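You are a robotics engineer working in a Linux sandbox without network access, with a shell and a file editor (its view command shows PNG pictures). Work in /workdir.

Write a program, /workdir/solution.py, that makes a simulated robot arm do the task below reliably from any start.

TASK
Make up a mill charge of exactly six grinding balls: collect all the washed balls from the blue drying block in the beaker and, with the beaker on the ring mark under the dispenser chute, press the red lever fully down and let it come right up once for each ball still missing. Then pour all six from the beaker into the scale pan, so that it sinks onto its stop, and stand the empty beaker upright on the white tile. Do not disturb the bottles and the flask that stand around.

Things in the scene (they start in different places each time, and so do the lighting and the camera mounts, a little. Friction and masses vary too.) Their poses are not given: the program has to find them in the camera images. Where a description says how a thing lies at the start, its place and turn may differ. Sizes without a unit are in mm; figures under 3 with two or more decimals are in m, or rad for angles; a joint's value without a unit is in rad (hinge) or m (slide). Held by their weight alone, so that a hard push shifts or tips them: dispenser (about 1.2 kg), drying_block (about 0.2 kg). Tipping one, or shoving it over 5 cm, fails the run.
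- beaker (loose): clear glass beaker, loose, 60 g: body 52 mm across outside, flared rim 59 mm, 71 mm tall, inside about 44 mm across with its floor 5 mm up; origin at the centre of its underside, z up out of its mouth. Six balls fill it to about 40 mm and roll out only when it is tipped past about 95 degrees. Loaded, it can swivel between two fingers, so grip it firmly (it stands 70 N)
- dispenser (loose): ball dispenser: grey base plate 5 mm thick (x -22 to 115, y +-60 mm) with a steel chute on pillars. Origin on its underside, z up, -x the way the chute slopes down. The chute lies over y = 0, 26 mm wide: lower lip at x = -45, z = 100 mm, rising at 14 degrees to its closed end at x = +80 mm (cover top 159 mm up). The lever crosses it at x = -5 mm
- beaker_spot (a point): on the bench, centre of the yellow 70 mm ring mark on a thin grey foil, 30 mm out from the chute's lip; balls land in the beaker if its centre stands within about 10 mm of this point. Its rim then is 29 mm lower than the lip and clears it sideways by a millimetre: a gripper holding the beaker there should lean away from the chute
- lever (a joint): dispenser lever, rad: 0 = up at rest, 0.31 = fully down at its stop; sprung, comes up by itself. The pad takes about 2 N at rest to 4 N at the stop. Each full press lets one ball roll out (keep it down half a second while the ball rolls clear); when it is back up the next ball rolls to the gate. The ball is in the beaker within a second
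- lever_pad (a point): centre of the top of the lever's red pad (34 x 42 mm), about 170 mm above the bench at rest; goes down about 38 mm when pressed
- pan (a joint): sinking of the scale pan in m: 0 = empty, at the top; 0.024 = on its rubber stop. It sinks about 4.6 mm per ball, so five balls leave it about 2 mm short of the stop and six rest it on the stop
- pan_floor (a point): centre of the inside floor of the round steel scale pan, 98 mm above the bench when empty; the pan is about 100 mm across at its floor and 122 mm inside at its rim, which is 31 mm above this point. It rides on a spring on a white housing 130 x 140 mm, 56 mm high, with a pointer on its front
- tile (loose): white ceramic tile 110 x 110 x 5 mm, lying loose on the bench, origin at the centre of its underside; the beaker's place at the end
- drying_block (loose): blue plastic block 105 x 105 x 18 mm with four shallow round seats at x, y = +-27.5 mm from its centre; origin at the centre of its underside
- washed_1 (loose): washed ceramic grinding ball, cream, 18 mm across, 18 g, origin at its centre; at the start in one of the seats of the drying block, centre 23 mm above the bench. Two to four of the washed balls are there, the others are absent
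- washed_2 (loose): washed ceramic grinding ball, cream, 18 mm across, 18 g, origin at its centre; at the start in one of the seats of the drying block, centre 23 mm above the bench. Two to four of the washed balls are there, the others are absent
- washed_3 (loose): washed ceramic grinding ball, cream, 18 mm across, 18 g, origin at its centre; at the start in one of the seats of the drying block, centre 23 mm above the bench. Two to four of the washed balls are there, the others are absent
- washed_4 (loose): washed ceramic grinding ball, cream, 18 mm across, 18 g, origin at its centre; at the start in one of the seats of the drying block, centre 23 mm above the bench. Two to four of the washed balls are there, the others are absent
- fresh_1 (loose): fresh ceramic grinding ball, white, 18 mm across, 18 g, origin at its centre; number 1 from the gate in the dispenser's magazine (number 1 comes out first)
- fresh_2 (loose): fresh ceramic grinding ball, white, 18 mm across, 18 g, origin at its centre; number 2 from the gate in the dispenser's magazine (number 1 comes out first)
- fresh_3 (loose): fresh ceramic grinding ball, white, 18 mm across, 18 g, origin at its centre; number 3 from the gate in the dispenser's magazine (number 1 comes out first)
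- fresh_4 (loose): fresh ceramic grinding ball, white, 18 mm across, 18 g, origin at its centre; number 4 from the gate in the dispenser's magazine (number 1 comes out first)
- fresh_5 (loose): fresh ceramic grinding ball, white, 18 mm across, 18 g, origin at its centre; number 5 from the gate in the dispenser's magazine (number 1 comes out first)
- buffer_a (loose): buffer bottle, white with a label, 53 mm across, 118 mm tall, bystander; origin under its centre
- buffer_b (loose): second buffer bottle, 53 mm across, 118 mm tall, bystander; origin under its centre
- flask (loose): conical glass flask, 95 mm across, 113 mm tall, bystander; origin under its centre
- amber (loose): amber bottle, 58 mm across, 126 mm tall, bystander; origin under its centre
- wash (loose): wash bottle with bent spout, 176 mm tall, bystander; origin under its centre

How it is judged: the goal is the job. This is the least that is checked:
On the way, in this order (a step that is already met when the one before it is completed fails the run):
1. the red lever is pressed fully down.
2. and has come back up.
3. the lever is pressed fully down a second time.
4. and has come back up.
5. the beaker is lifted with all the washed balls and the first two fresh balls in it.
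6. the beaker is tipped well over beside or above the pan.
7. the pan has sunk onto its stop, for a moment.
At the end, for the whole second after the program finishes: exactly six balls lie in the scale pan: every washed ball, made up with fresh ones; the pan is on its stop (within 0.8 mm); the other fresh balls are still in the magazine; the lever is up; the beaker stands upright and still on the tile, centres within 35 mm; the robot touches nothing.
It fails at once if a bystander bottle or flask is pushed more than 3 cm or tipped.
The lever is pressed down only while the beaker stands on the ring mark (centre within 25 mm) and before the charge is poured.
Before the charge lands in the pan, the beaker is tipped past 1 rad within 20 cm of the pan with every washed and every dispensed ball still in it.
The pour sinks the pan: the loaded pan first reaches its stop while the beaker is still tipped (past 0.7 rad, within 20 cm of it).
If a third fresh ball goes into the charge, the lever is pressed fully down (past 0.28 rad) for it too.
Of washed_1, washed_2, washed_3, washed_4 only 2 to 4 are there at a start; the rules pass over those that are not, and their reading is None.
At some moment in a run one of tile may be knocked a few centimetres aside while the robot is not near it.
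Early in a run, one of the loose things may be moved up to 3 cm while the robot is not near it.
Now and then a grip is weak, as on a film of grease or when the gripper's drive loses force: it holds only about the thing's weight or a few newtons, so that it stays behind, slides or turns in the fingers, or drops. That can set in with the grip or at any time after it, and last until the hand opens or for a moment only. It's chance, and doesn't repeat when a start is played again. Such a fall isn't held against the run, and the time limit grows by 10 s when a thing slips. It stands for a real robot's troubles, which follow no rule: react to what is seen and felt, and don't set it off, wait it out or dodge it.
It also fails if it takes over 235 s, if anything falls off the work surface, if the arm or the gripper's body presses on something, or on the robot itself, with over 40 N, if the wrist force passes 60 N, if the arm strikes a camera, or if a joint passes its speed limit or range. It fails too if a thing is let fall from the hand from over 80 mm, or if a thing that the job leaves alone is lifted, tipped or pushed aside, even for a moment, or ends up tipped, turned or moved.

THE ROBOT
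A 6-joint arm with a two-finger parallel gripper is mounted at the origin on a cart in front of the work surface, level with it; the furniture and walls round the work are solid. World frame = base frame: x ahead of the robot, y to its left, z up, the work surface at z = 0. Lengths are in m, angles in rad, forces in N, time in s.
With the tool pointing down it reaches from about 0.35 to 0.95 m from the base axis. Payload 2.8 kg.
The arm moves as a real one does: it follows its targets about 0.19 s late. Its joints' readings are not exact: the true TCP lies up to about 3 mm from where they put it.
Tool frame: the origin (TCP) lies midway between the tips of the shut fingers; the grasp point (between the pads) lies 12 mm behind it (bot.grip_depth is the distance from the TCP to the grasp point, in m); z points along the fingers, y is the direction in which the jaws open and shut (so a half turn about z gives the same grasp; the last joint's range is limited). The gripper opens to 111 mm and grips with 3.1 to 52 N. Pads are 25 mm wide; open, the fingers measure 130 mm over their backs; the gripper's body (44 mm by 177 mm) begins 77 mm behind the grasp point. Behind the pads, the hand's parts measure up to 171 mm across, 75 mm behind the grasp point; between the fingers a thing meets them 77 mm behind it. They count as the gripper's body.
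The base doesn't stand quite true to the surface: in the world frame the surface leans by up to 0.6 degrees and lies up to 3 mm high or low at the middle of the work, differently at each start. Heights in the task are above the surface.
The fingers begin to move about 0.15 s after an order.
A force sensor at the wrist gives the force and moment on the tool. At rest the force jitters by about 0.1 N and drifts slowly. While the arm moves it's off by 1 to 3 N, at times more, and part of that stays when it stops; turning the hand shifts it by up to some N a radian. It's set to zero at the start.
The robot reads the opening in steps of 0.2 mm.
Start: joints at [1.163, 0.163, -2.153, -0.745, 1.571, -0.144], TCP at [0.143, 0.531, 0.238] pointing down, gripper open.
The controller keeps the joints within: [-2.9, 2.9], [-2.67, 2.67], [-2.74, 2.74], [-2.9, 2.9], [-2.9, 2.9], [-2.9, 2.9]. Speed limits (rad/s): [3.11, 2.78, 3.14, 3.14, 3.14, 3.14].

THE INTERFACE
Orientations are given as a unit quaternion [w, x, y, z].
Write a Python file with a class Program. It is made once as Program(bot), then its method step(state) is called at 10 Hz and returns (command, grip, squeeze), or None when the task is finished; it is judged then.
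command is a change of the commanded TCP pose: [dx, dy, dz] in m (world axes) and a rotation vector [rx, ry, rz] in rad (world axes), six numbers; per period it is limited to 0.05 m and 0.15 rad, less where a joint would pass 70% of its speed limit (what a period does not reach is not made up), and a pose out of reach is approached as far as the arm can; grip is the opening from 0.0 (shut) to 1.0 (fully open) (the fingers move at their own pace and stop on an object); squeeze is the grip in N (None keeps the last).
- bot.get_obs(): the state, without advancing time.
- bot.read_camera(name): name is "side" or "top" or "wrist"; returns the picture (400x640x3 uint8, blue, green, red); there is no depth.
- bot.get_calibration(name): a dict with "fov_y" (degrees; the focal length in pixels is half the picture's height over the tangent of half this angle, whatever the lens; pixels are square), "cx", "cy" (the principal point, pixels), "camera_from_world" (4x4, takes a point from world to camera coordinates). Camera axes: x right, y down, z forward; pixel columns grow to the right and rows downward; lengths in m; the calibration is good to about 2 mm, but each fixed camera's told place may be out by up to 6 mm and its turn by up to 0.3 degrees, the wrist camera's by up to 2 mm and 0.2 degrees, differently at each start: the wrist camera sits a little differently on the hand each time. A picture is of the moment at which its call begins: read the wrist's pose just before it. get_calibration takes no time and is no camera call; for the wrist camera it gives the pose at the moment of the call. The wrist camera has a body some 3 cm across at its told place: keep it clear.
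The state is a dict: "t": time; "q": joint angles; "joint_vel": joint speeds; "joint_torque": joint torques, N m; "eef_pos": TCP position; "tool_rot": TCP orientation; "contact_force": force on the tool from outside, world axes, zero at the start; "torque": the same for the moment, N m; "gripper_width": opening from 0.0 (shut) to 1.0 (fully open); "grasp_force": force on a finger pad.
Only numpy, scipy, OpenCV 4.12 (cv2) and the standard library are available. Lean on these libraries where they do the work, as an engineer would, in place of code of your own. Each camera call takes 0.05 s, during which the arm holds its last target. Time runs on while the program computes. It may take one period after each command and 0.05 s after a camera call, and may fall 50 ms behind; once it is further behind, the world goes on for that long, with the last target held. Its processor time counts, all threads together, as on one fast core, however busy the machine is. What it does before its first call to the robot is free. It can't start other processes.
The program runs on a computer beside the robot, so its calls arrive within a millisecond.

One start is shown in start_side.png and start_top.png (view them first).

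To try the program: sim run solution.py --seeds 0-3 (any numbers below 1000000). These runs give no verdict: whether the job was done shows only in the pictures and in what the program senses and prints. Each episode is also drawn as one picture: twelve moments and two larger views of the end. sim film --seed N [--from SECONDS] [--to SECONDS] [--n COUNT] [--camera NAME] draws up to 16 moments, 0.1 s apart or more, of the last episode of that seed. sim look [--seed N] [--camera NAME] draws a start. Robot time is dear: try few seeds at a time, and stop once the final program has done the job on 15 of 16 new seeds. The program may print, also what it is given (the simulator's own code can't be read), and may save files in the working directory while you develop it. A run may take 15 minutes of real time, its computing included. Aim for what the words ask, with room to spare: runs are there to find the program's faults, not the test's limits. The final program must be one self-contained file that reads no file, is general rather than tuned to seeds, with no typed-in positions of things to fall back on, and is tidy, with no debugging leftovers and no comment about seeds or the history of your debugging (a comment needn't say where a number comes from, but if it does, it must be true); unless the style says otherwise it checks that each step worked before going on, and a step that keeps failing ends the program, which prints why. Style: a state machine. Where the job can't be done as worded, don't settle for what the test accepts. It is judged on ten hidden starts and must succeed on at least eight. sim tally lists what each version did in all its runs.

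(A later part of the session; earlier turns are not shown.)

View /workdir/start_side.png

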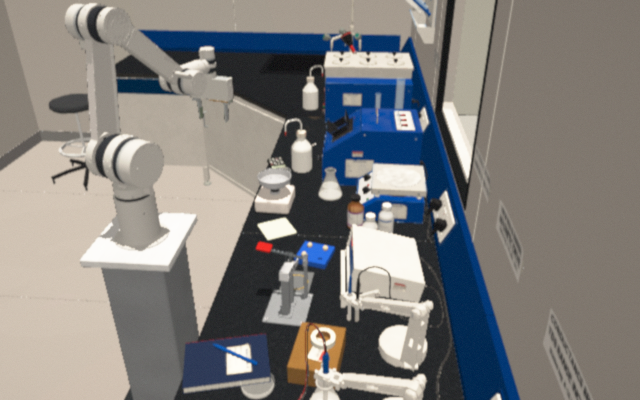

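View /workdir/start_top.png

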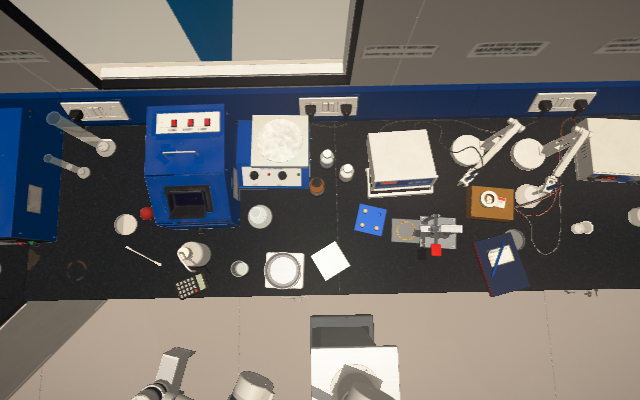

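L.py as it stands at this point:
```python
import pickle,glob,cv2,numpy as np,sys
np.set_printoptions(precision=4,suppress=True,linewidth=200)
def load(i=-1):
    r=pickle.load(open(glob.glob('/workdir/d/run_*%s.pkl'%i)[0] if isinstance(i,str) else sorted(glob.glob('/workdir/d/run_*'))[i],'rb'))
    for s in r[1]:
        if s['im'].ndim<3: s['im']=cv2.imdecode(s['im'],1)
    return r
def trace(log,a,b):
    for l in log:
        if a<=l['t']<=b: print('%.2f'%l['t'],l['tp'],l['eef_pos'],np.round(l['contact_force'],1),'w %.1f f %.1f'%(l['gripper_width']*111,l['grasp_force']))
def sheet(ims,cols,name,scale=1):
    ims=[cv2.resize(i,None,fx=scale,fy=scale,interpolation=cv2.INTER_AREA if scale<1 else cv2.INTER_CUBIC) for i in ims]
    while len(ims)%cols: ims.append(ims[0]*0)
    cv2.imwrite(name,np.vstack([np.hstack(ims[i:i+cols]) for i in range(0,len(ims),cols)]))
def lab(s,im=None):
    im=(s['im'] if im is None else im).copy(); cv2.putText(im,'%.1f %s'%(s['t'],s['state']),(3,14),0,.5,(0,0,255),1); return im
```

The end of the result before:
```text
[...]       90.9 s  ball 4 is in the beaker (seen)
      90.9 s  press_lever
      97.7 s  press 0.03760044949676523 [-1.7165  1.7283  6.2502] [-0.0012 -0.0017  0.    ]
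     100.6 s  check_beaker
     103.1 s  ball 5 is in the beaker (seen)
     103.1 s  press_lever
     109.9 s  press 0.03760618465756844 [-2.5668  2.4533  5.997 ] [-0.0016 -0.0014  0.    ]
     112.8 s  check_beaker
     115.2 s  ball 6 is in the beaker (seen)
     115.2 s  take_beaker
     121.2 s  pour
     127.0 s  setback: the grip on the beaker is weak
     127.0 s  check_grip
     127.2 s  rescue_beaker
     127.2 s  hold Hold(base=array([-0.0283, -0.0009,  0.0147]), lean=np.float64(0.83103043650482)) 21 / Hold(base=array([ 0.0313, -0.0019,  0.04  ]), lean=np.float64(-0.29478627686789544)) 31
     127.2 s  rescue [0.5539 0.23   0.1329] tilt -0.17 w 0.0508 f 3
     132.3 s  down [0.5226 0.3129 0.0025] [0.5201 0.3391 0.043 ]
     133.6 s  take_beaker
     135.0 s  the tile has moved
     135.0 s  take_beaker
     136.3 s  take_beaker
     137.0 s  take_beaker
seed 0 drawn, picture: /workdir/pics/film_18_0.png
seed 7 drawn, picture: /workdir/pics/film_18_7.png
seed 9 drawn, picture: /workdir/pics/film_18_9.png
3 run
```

```bash
cd /workdir; tail -22 o.txt | head -18; python3 -c "
from L import *
for i in ('5338','5566','5341','1589'):
  log,sh,m=load(i)
  f=np.array([np.linalg.norm(l['contact_force']) for l in log]); print(i,[(round(log[k]['t'],1),log[k]['state'],round(f[k])) for k in np.flatnonzero(f>17)])
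log,sh,m=load('5338'); k=np.argmax([np.linalg.norm(l['contact_force']) for l in log]); trace(log,log[k]['t']-1.2,log[k]['t']+.4)
log,sh,m=load('5341'); sheet([lab(s) for s in sh if s['t']>126][:12],3,'a.png')
"
```

View /workdir/a.png

```text
     135.0 s  grasp room -43 yaw -1.57
     135.0 s  grasp room -35 yaw -1.57
     135.0 s  setback: no room to grasp the beaker
     135.0 s  take_beaker
     136.3 s  beaker [0.5263 0.3586 0.0693] 1.00
     136.3 s  grasp room -42 yaw -1.31
     136.3 s  grasp room -34 yaw -1.31
     136.3 s  setback: no room to grasp the beaker
     136.3 s  take_beaker
     137.0 s  beaker [0.5263 0.3586 0.0693] 1.00
     137.0 s  grasp room -42 yaw -1.31
     137.0 s  grasp room -34 yaw -1.31
     137.0 s  setback: no room to grasp the beaker
     137.0 s  take_beaker
     137.7 s  beaker [0.5263 0.3586 0.0694] 1.00
     137.7 s  grasp room -42 yaw -1.31
     137.7 s  grasp room -34 yaw -1.31
     137.7 s  giving up after 4 tries: no room to grasp the beaker
5338 [(46.2, 'find_ball', 23), (46.3, 'find_ball', 46), (46.4, 'find_ball', 45), (46.5, 'find_ball', 45), (46.6, 'find_ball', 25), (138.5, 'rescue_beaker', 19), (138.6, 'rescue_beaker', 18)]
5566 [(43.7, 'find_ball', 17), (43.8, 'find_ball', 17), (43.9, 'find_ball', 17), (44.0, 'find_ball', 17), (57.0, 'rescue_beaker', 22), (57.1, 'rescue_beaker', 22), (191.4, 'stand_on_tile', 23), (191.5, 'stand_on_tile', 22)]
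5341 []
1589 [(12.2, 'clear_mark', 19), (12.3, 'clear_mark', 19), (12.4, 'clear_mark', 19), (26.8, 'rescue_beaker', 19), (26.9, 'rescue_beaker', 18), (27.0, 'rescue_beaker', 18), (27.1, 'rescue_beaker', 18), (27.2, 'rescue_beaker', 18), (42.8, 'stand_on_mark', 26), (42.9, 'stand_on_mark', 18), (50.2, 'pick_ball', 20), (50.3, 'pick_ball', 20), (82.1, 'press_lever', 17), (91.7, 'press_lever', 18), (91.8, 'press_lever', 18), (136.8, 'stand_on_tile', 23), (136.9, 'stand_on_tile', 29), (137.0, 'stand_on_tile', 28), (137.1, 'stand_on_tile', 29), (137.2, 'stand_on_tile', 22)]
45.08 [ 0.5339 -0.0264  0.0083] [ 0.5343 -0.0262  0.0109] [-0.6 -1.3  0. ] w 32.1 f 0.0
45.18 [ 0.5339 -0.0264  0.0075] [ 0.534  -0.0261  0.0095] [-0.1 -1.1 -0. ] w 32.1 f 0.0
45.28 [ 0.5339 -0.0264  0.0067] [ 0.5339 -0.0261  0.0086] [-0.3 -0.6 -0. ] w 32.1 f 0.0
45.38 [ 0.5339 -0.0264  0.0059] [ 0.534  -0.0261  0.0079] [-0.2 -1.  -0.1] w 32.1 f 0.0
45.48 [ 0.5339 -0.0264  0.0051] [ 0.534  -0.0261  0.0071] [-0.7 -1.3  0.1] w 32.1 f 0.0
45.58 [ 0.5339 -0.0264  0.0043] [ 0.534  -0.0261  0.0063] [-0.3 -1.2 -0.1] w 32.1 f 0.0
45.68 [ 0.5339 -0.0264  0.0035] [ 0.534  -0.0261  0.0055] [-0.8 -0.9 -0.1] w 32.1 f 0.0
45.78 [ 0.5339 -0.0264  0.0027] [ 0.534  -0.0261  0.0047] [-0.6 -0.8  0.2] w 32.1 f 0.0
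45.88 [ 0.5339 -0.0264  0.0019] [ 0.534  -0.0261  0.0039] [-0.5 -1.  -0. ] w 32.1 f 0.0
45.98 [ 0.5339 -0.0264  0.0011] [ 0.534  -0.0261  0.003 ] [-0.2 -0.9 -0.2] w 32.1 f 0.0
46.08 [ 0.5339 -0.0264  0.0003] [ 0.534  -0.0261  0.0023] [-0.4 -1.1  0. ] w 32.1 f 0.0
46.18 [ 0.5339 -0.0264 -0.0005] [ 0.5341 -0.0261  0.0016] [-12.1   0.7  19. ] w 32.1 f 9.5
46.28 [ 0.5339 -0.0264  0.0026] [ 0.5342 -0.0262  0.0016] [-28.    3.2  36.7] w 32.3 f 18.2
46.38 [ 0.5339 -0.0264  0.0031] [ 0.5342 -0.0262  0.0016] [-27.2   2.8  35.5] w 32.3 f 17.7
46.48 [ 0.5339 -0.0264  0.0036] [ 0.5342 -0.0262  0.0016] [-27.    3.   35.5] w 32.3 f 17.7
46.58 [ 0.5339 -0.0264  0.0041] [ 0.5343 -0.0262  0.0017] [-18.    1.3  17.9] w 32.3 f 9.2
```

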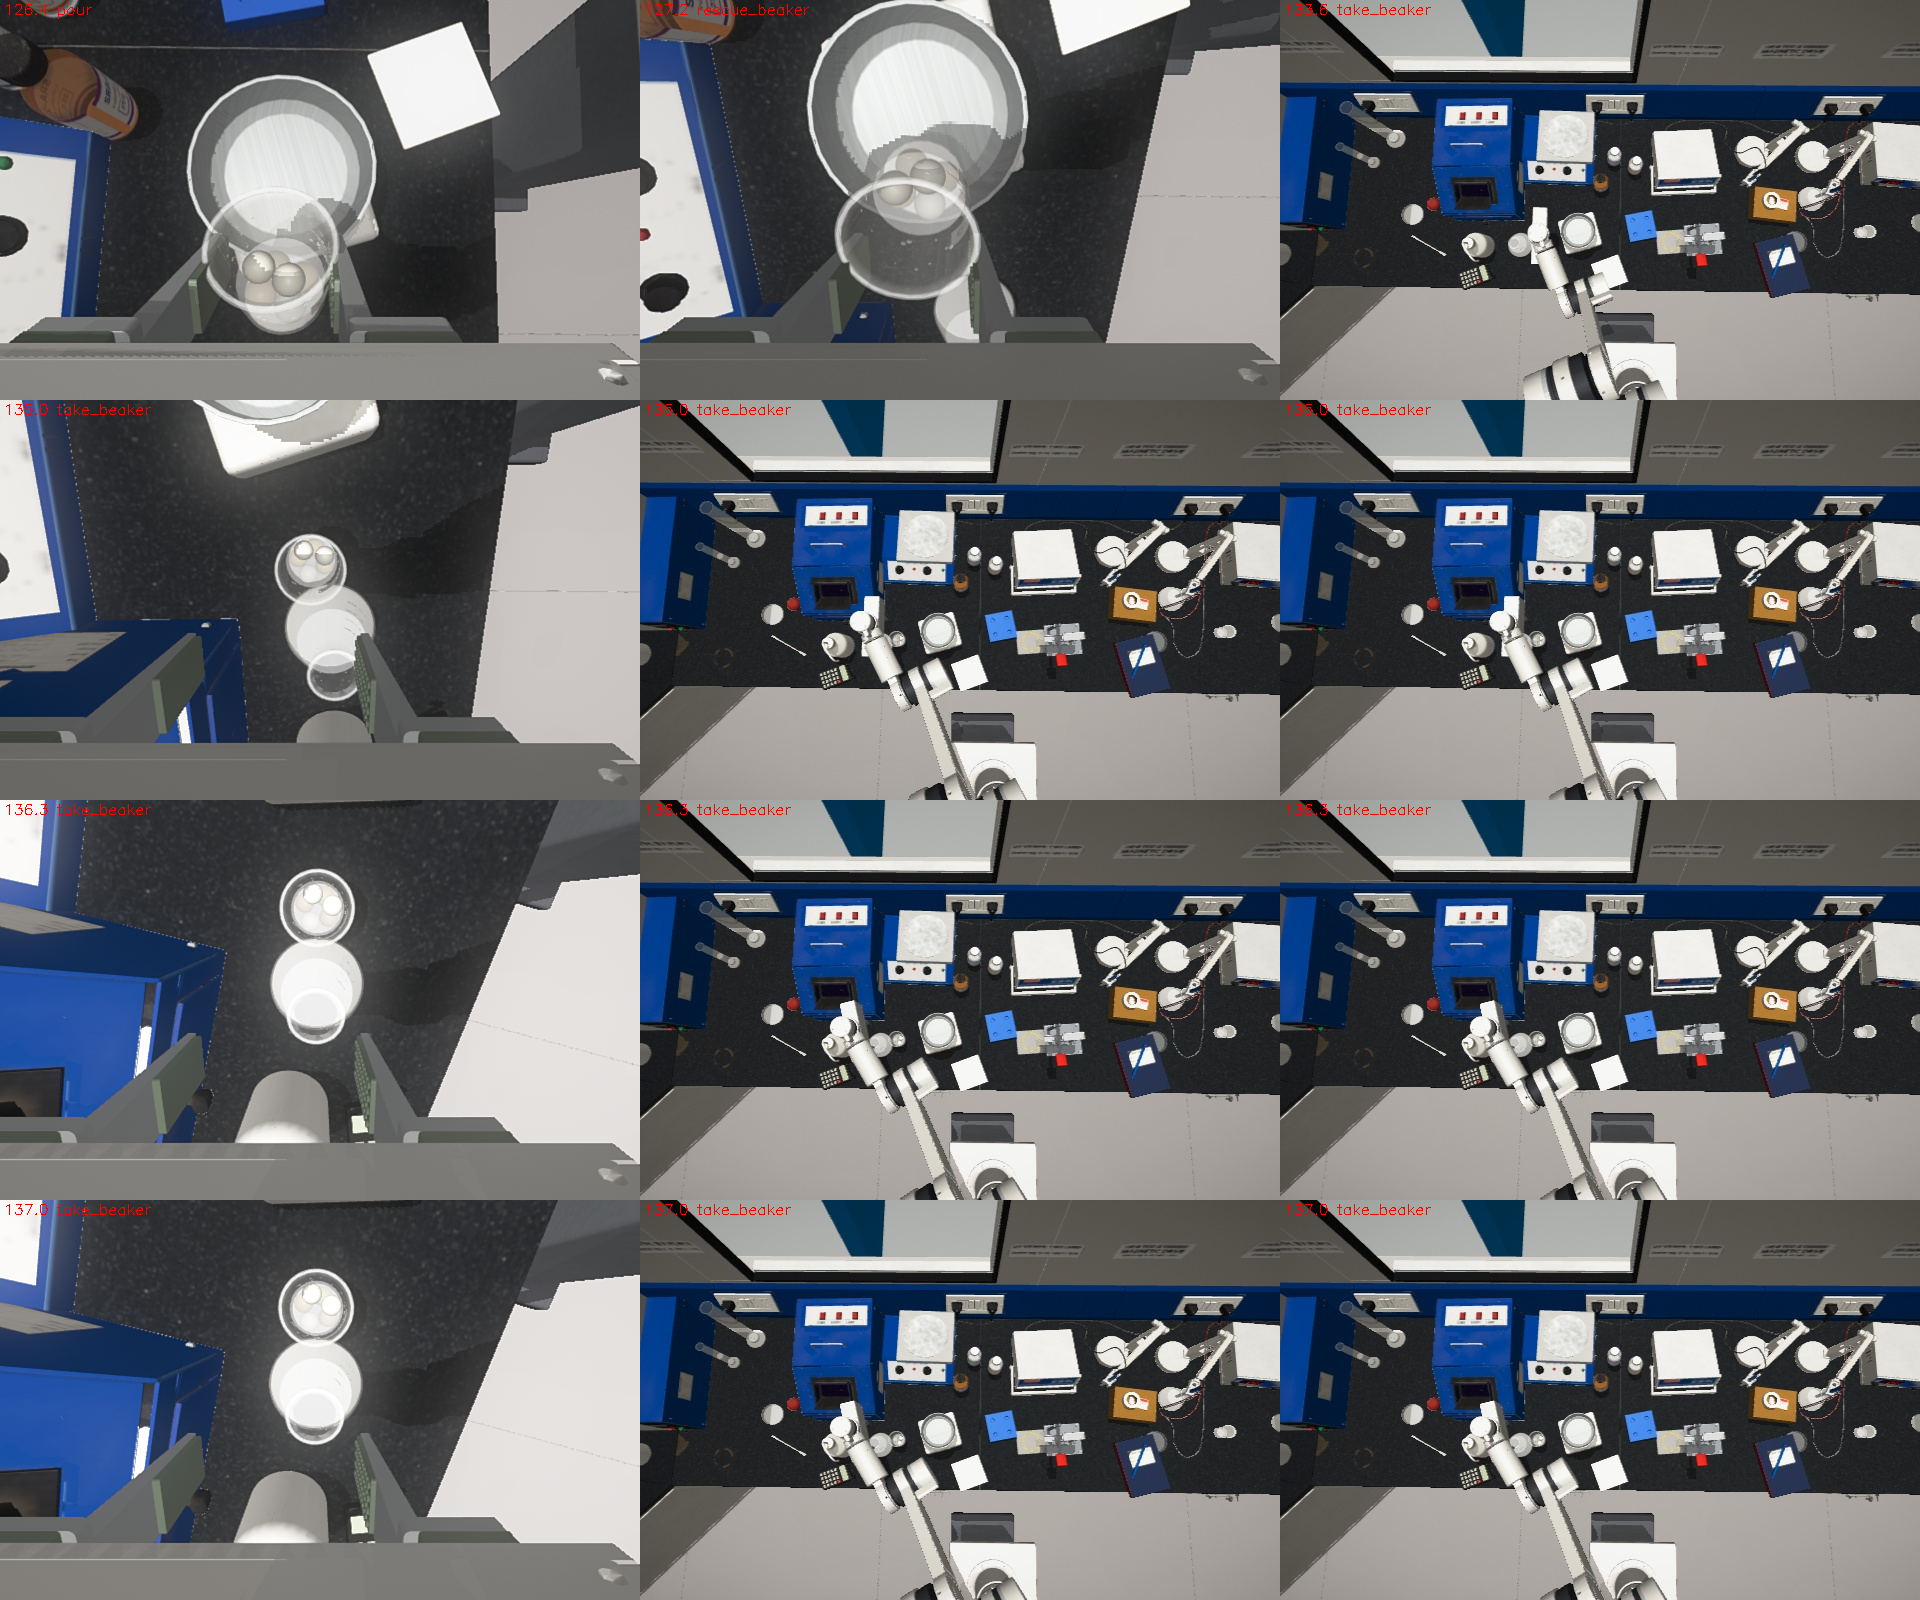

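```bash
cd /workdir; sim film --seed 9 --from 127 --to 133.5 --n 16 --camera wrist; python3 -c "
from L import *
log,sh,m=load('5341'); trace(log[::2],127,133.6)"; ls -t pics | head -1
```

```text
picture: /workdir/pics/part_4_9.png
127.03 [0.5521 0.2563 0.1763] [0.5491 0.2614 0.1733] [-0.3 -0.  -1.2] w 51.5 f 2.9
127.22 [0.5521 0.2563 0.1763] [0.5496 0.2605 0.1731] [-0.6 -0.4 -2.2] w 50.8 f 2.8
127.47 [0.5521 0.2563 0.1876] [0.5515 0.2585 0.1766] [-1.1 -0.1 -3.5] w 50.6 f 3.1
127.67 [0.5521 0.2563 0.2051] [0.5492 0.2565 0.1881] [-0.4  0.3 -1.7] w 50.6 f 3.1
127.88 [0.5503 0.2609 0.2085] [0.5521 0.2569 0.2065] [-1.2 -0.6 -1.5] w 50.6 f 3.1
128.07 [0.5395 0.2886 0.2085] [0.5505 0.262  0.2095] [-1.8 -1.7 -2.1] w 50.6 f 3.1
128.28 [0.5265 0.3221 0.2085] [0.5381 0.2926 0.2116] [ 0.3 -2.  -3.1] w 50.6 f 3.1
128.47 [0.5201 0.3383 0.2085] [0.5251 0.3243 0.2092] [-1.9 -0.3 -1.5] w 50.6 f 3.0
128.68 [0.5201 0.3383 0.1897] [0.5212 0.3377 0.2072] [-2.  -0.2 -1.3] w 50.6 f 3.1
128.88 [0.5201 0.3383 0.1485] [0.5255 0.3405 0.1899] [-1.3  0.3 -1.8] w 50.6 f 3.1
129.07 [0.5201 0.3383 0.1072] [0.5252 0.3405 0.1483] [-2.9 -0.3 -2.3] w 50.6 f 3.1
129.28 [0.5201 0.3383 0.0885] [0.5241 0.34   0.1083] [-0.7  0.1 -2.6] w 50.6 f 3.1
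129.47 [0.5201 0.3383 0.0786] [0.5225 0.3393 0.09  ] [-0.5  0.9 -2.2] w 50.6 f 3.1
129.68 [0.5201 0.3383 0.0603] [0.5226 0.3393 0.0796] [-1.1  0.2 -1.2] w 50.6 f 3.1
129.88 [0.5201 0.3383 0.0505] [0.5204 0.3384 0.0592] [-1.3  0.3 -1.3] w 50.6 f 3.1
130.07 [0.5201 0.3383 0.0505] [0.5192 0.3387 0.0506] [-0.6  0.1 -2.1] w 50.6 f 3.1
130.28 [0.5201 0.3383 0.0505] [0.5198 0.3389 0.0512] [-0.4 -0.2 -2.2] w 50.6 f 3.1
130.47 [0.5201 0.3383 0.0489] [0.5201 0.339  0.0515] [-0.5 -0.5 -1.7] w 50.6 f 3.1
130.68 [0.5201 0.3383 0.0473] [0.5195 0.3388 0.0491] [-0.5 -0.2 -2.6] w 50.6 f 3.1
130.88 [0.5201 0.3383 0.0457] [0.5193 0.3387 0.047 ] [-0.9  0.1 -2.1] w 50.6 f 3.1
131.07 [0.5201 0.3383 0.0441] [0.5191 0.3386 0.0454] [-0.6 -0.1 -2.1] w 50.6 f 3.1
131.28 [0.5201 0.3383 0.0425] [0.5188 0.3385 0.0436] [-1.  -0.1 -1.9] w 50.6 f 3.1
131.47 [0.5201 0.3383 0.0409] [0.5201 0.3391 0.043 ] [-1.8 -0.2  2.4] w 50.8 f 3.1
131.68 [0.5201 0.3383 0.0445] [0.5205 0.3392 0.0427] [-1.8 -0.4  5.6] w 50.8 f 3.1
131.88 [0.5201 0.3383 0.0455] [0.5205 0.3392 0.0427] [-1.7 -0.2  5.6] w 50.8 f 3.1
132.07 [0.5201 0.3383 0.0465] [0.5205 0.3392 0.043 ] [-0.4  0.3 -0.1] w 50.6 f 3.0
132.28 [0.5201 0.3383 0.043 ] [0.5207 0.3393 0.046 ] [-0.7 -0.5 -2.3] w 50.6 f 3.0
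132.47 [0.5201 0.3383 0.043 ] [0.5208 0.3394 0.0464] [-0.8  0.3 -0.5] w 53.5 f 0.2
132.68 [0.5201 0.3383 0.043 ] [0.5207 0.3393 0.0459] [-0.5  0.2 -0.8] w 75.2 f 0.0
132.88 [0.5201 0.3383 0.043 ] [0.5203 0.3391 0.0441] [-0.5 -0.1 -0.4] w 78.0 f 0.0
133.07 [0.5201 0.3368 0.0558] [0.5202 0.3391 0.0439] [-0.6  0.4 -0.8] w 78.0 f 0.0
133.28 [0.5201 0.3336 0.0821] [0.5203 0.3383 0.0578] [-1.2  1.2  0.2] w 78.0 f 0.0
133.47 [0.5201 0.331  0.104 ] [0.5223 0.3355 0.0875] [-1.1 -0.8 -0.6] w 78.0 f 0.0
part_4_9.png
```

View /workdir/pics/part_4_9.png

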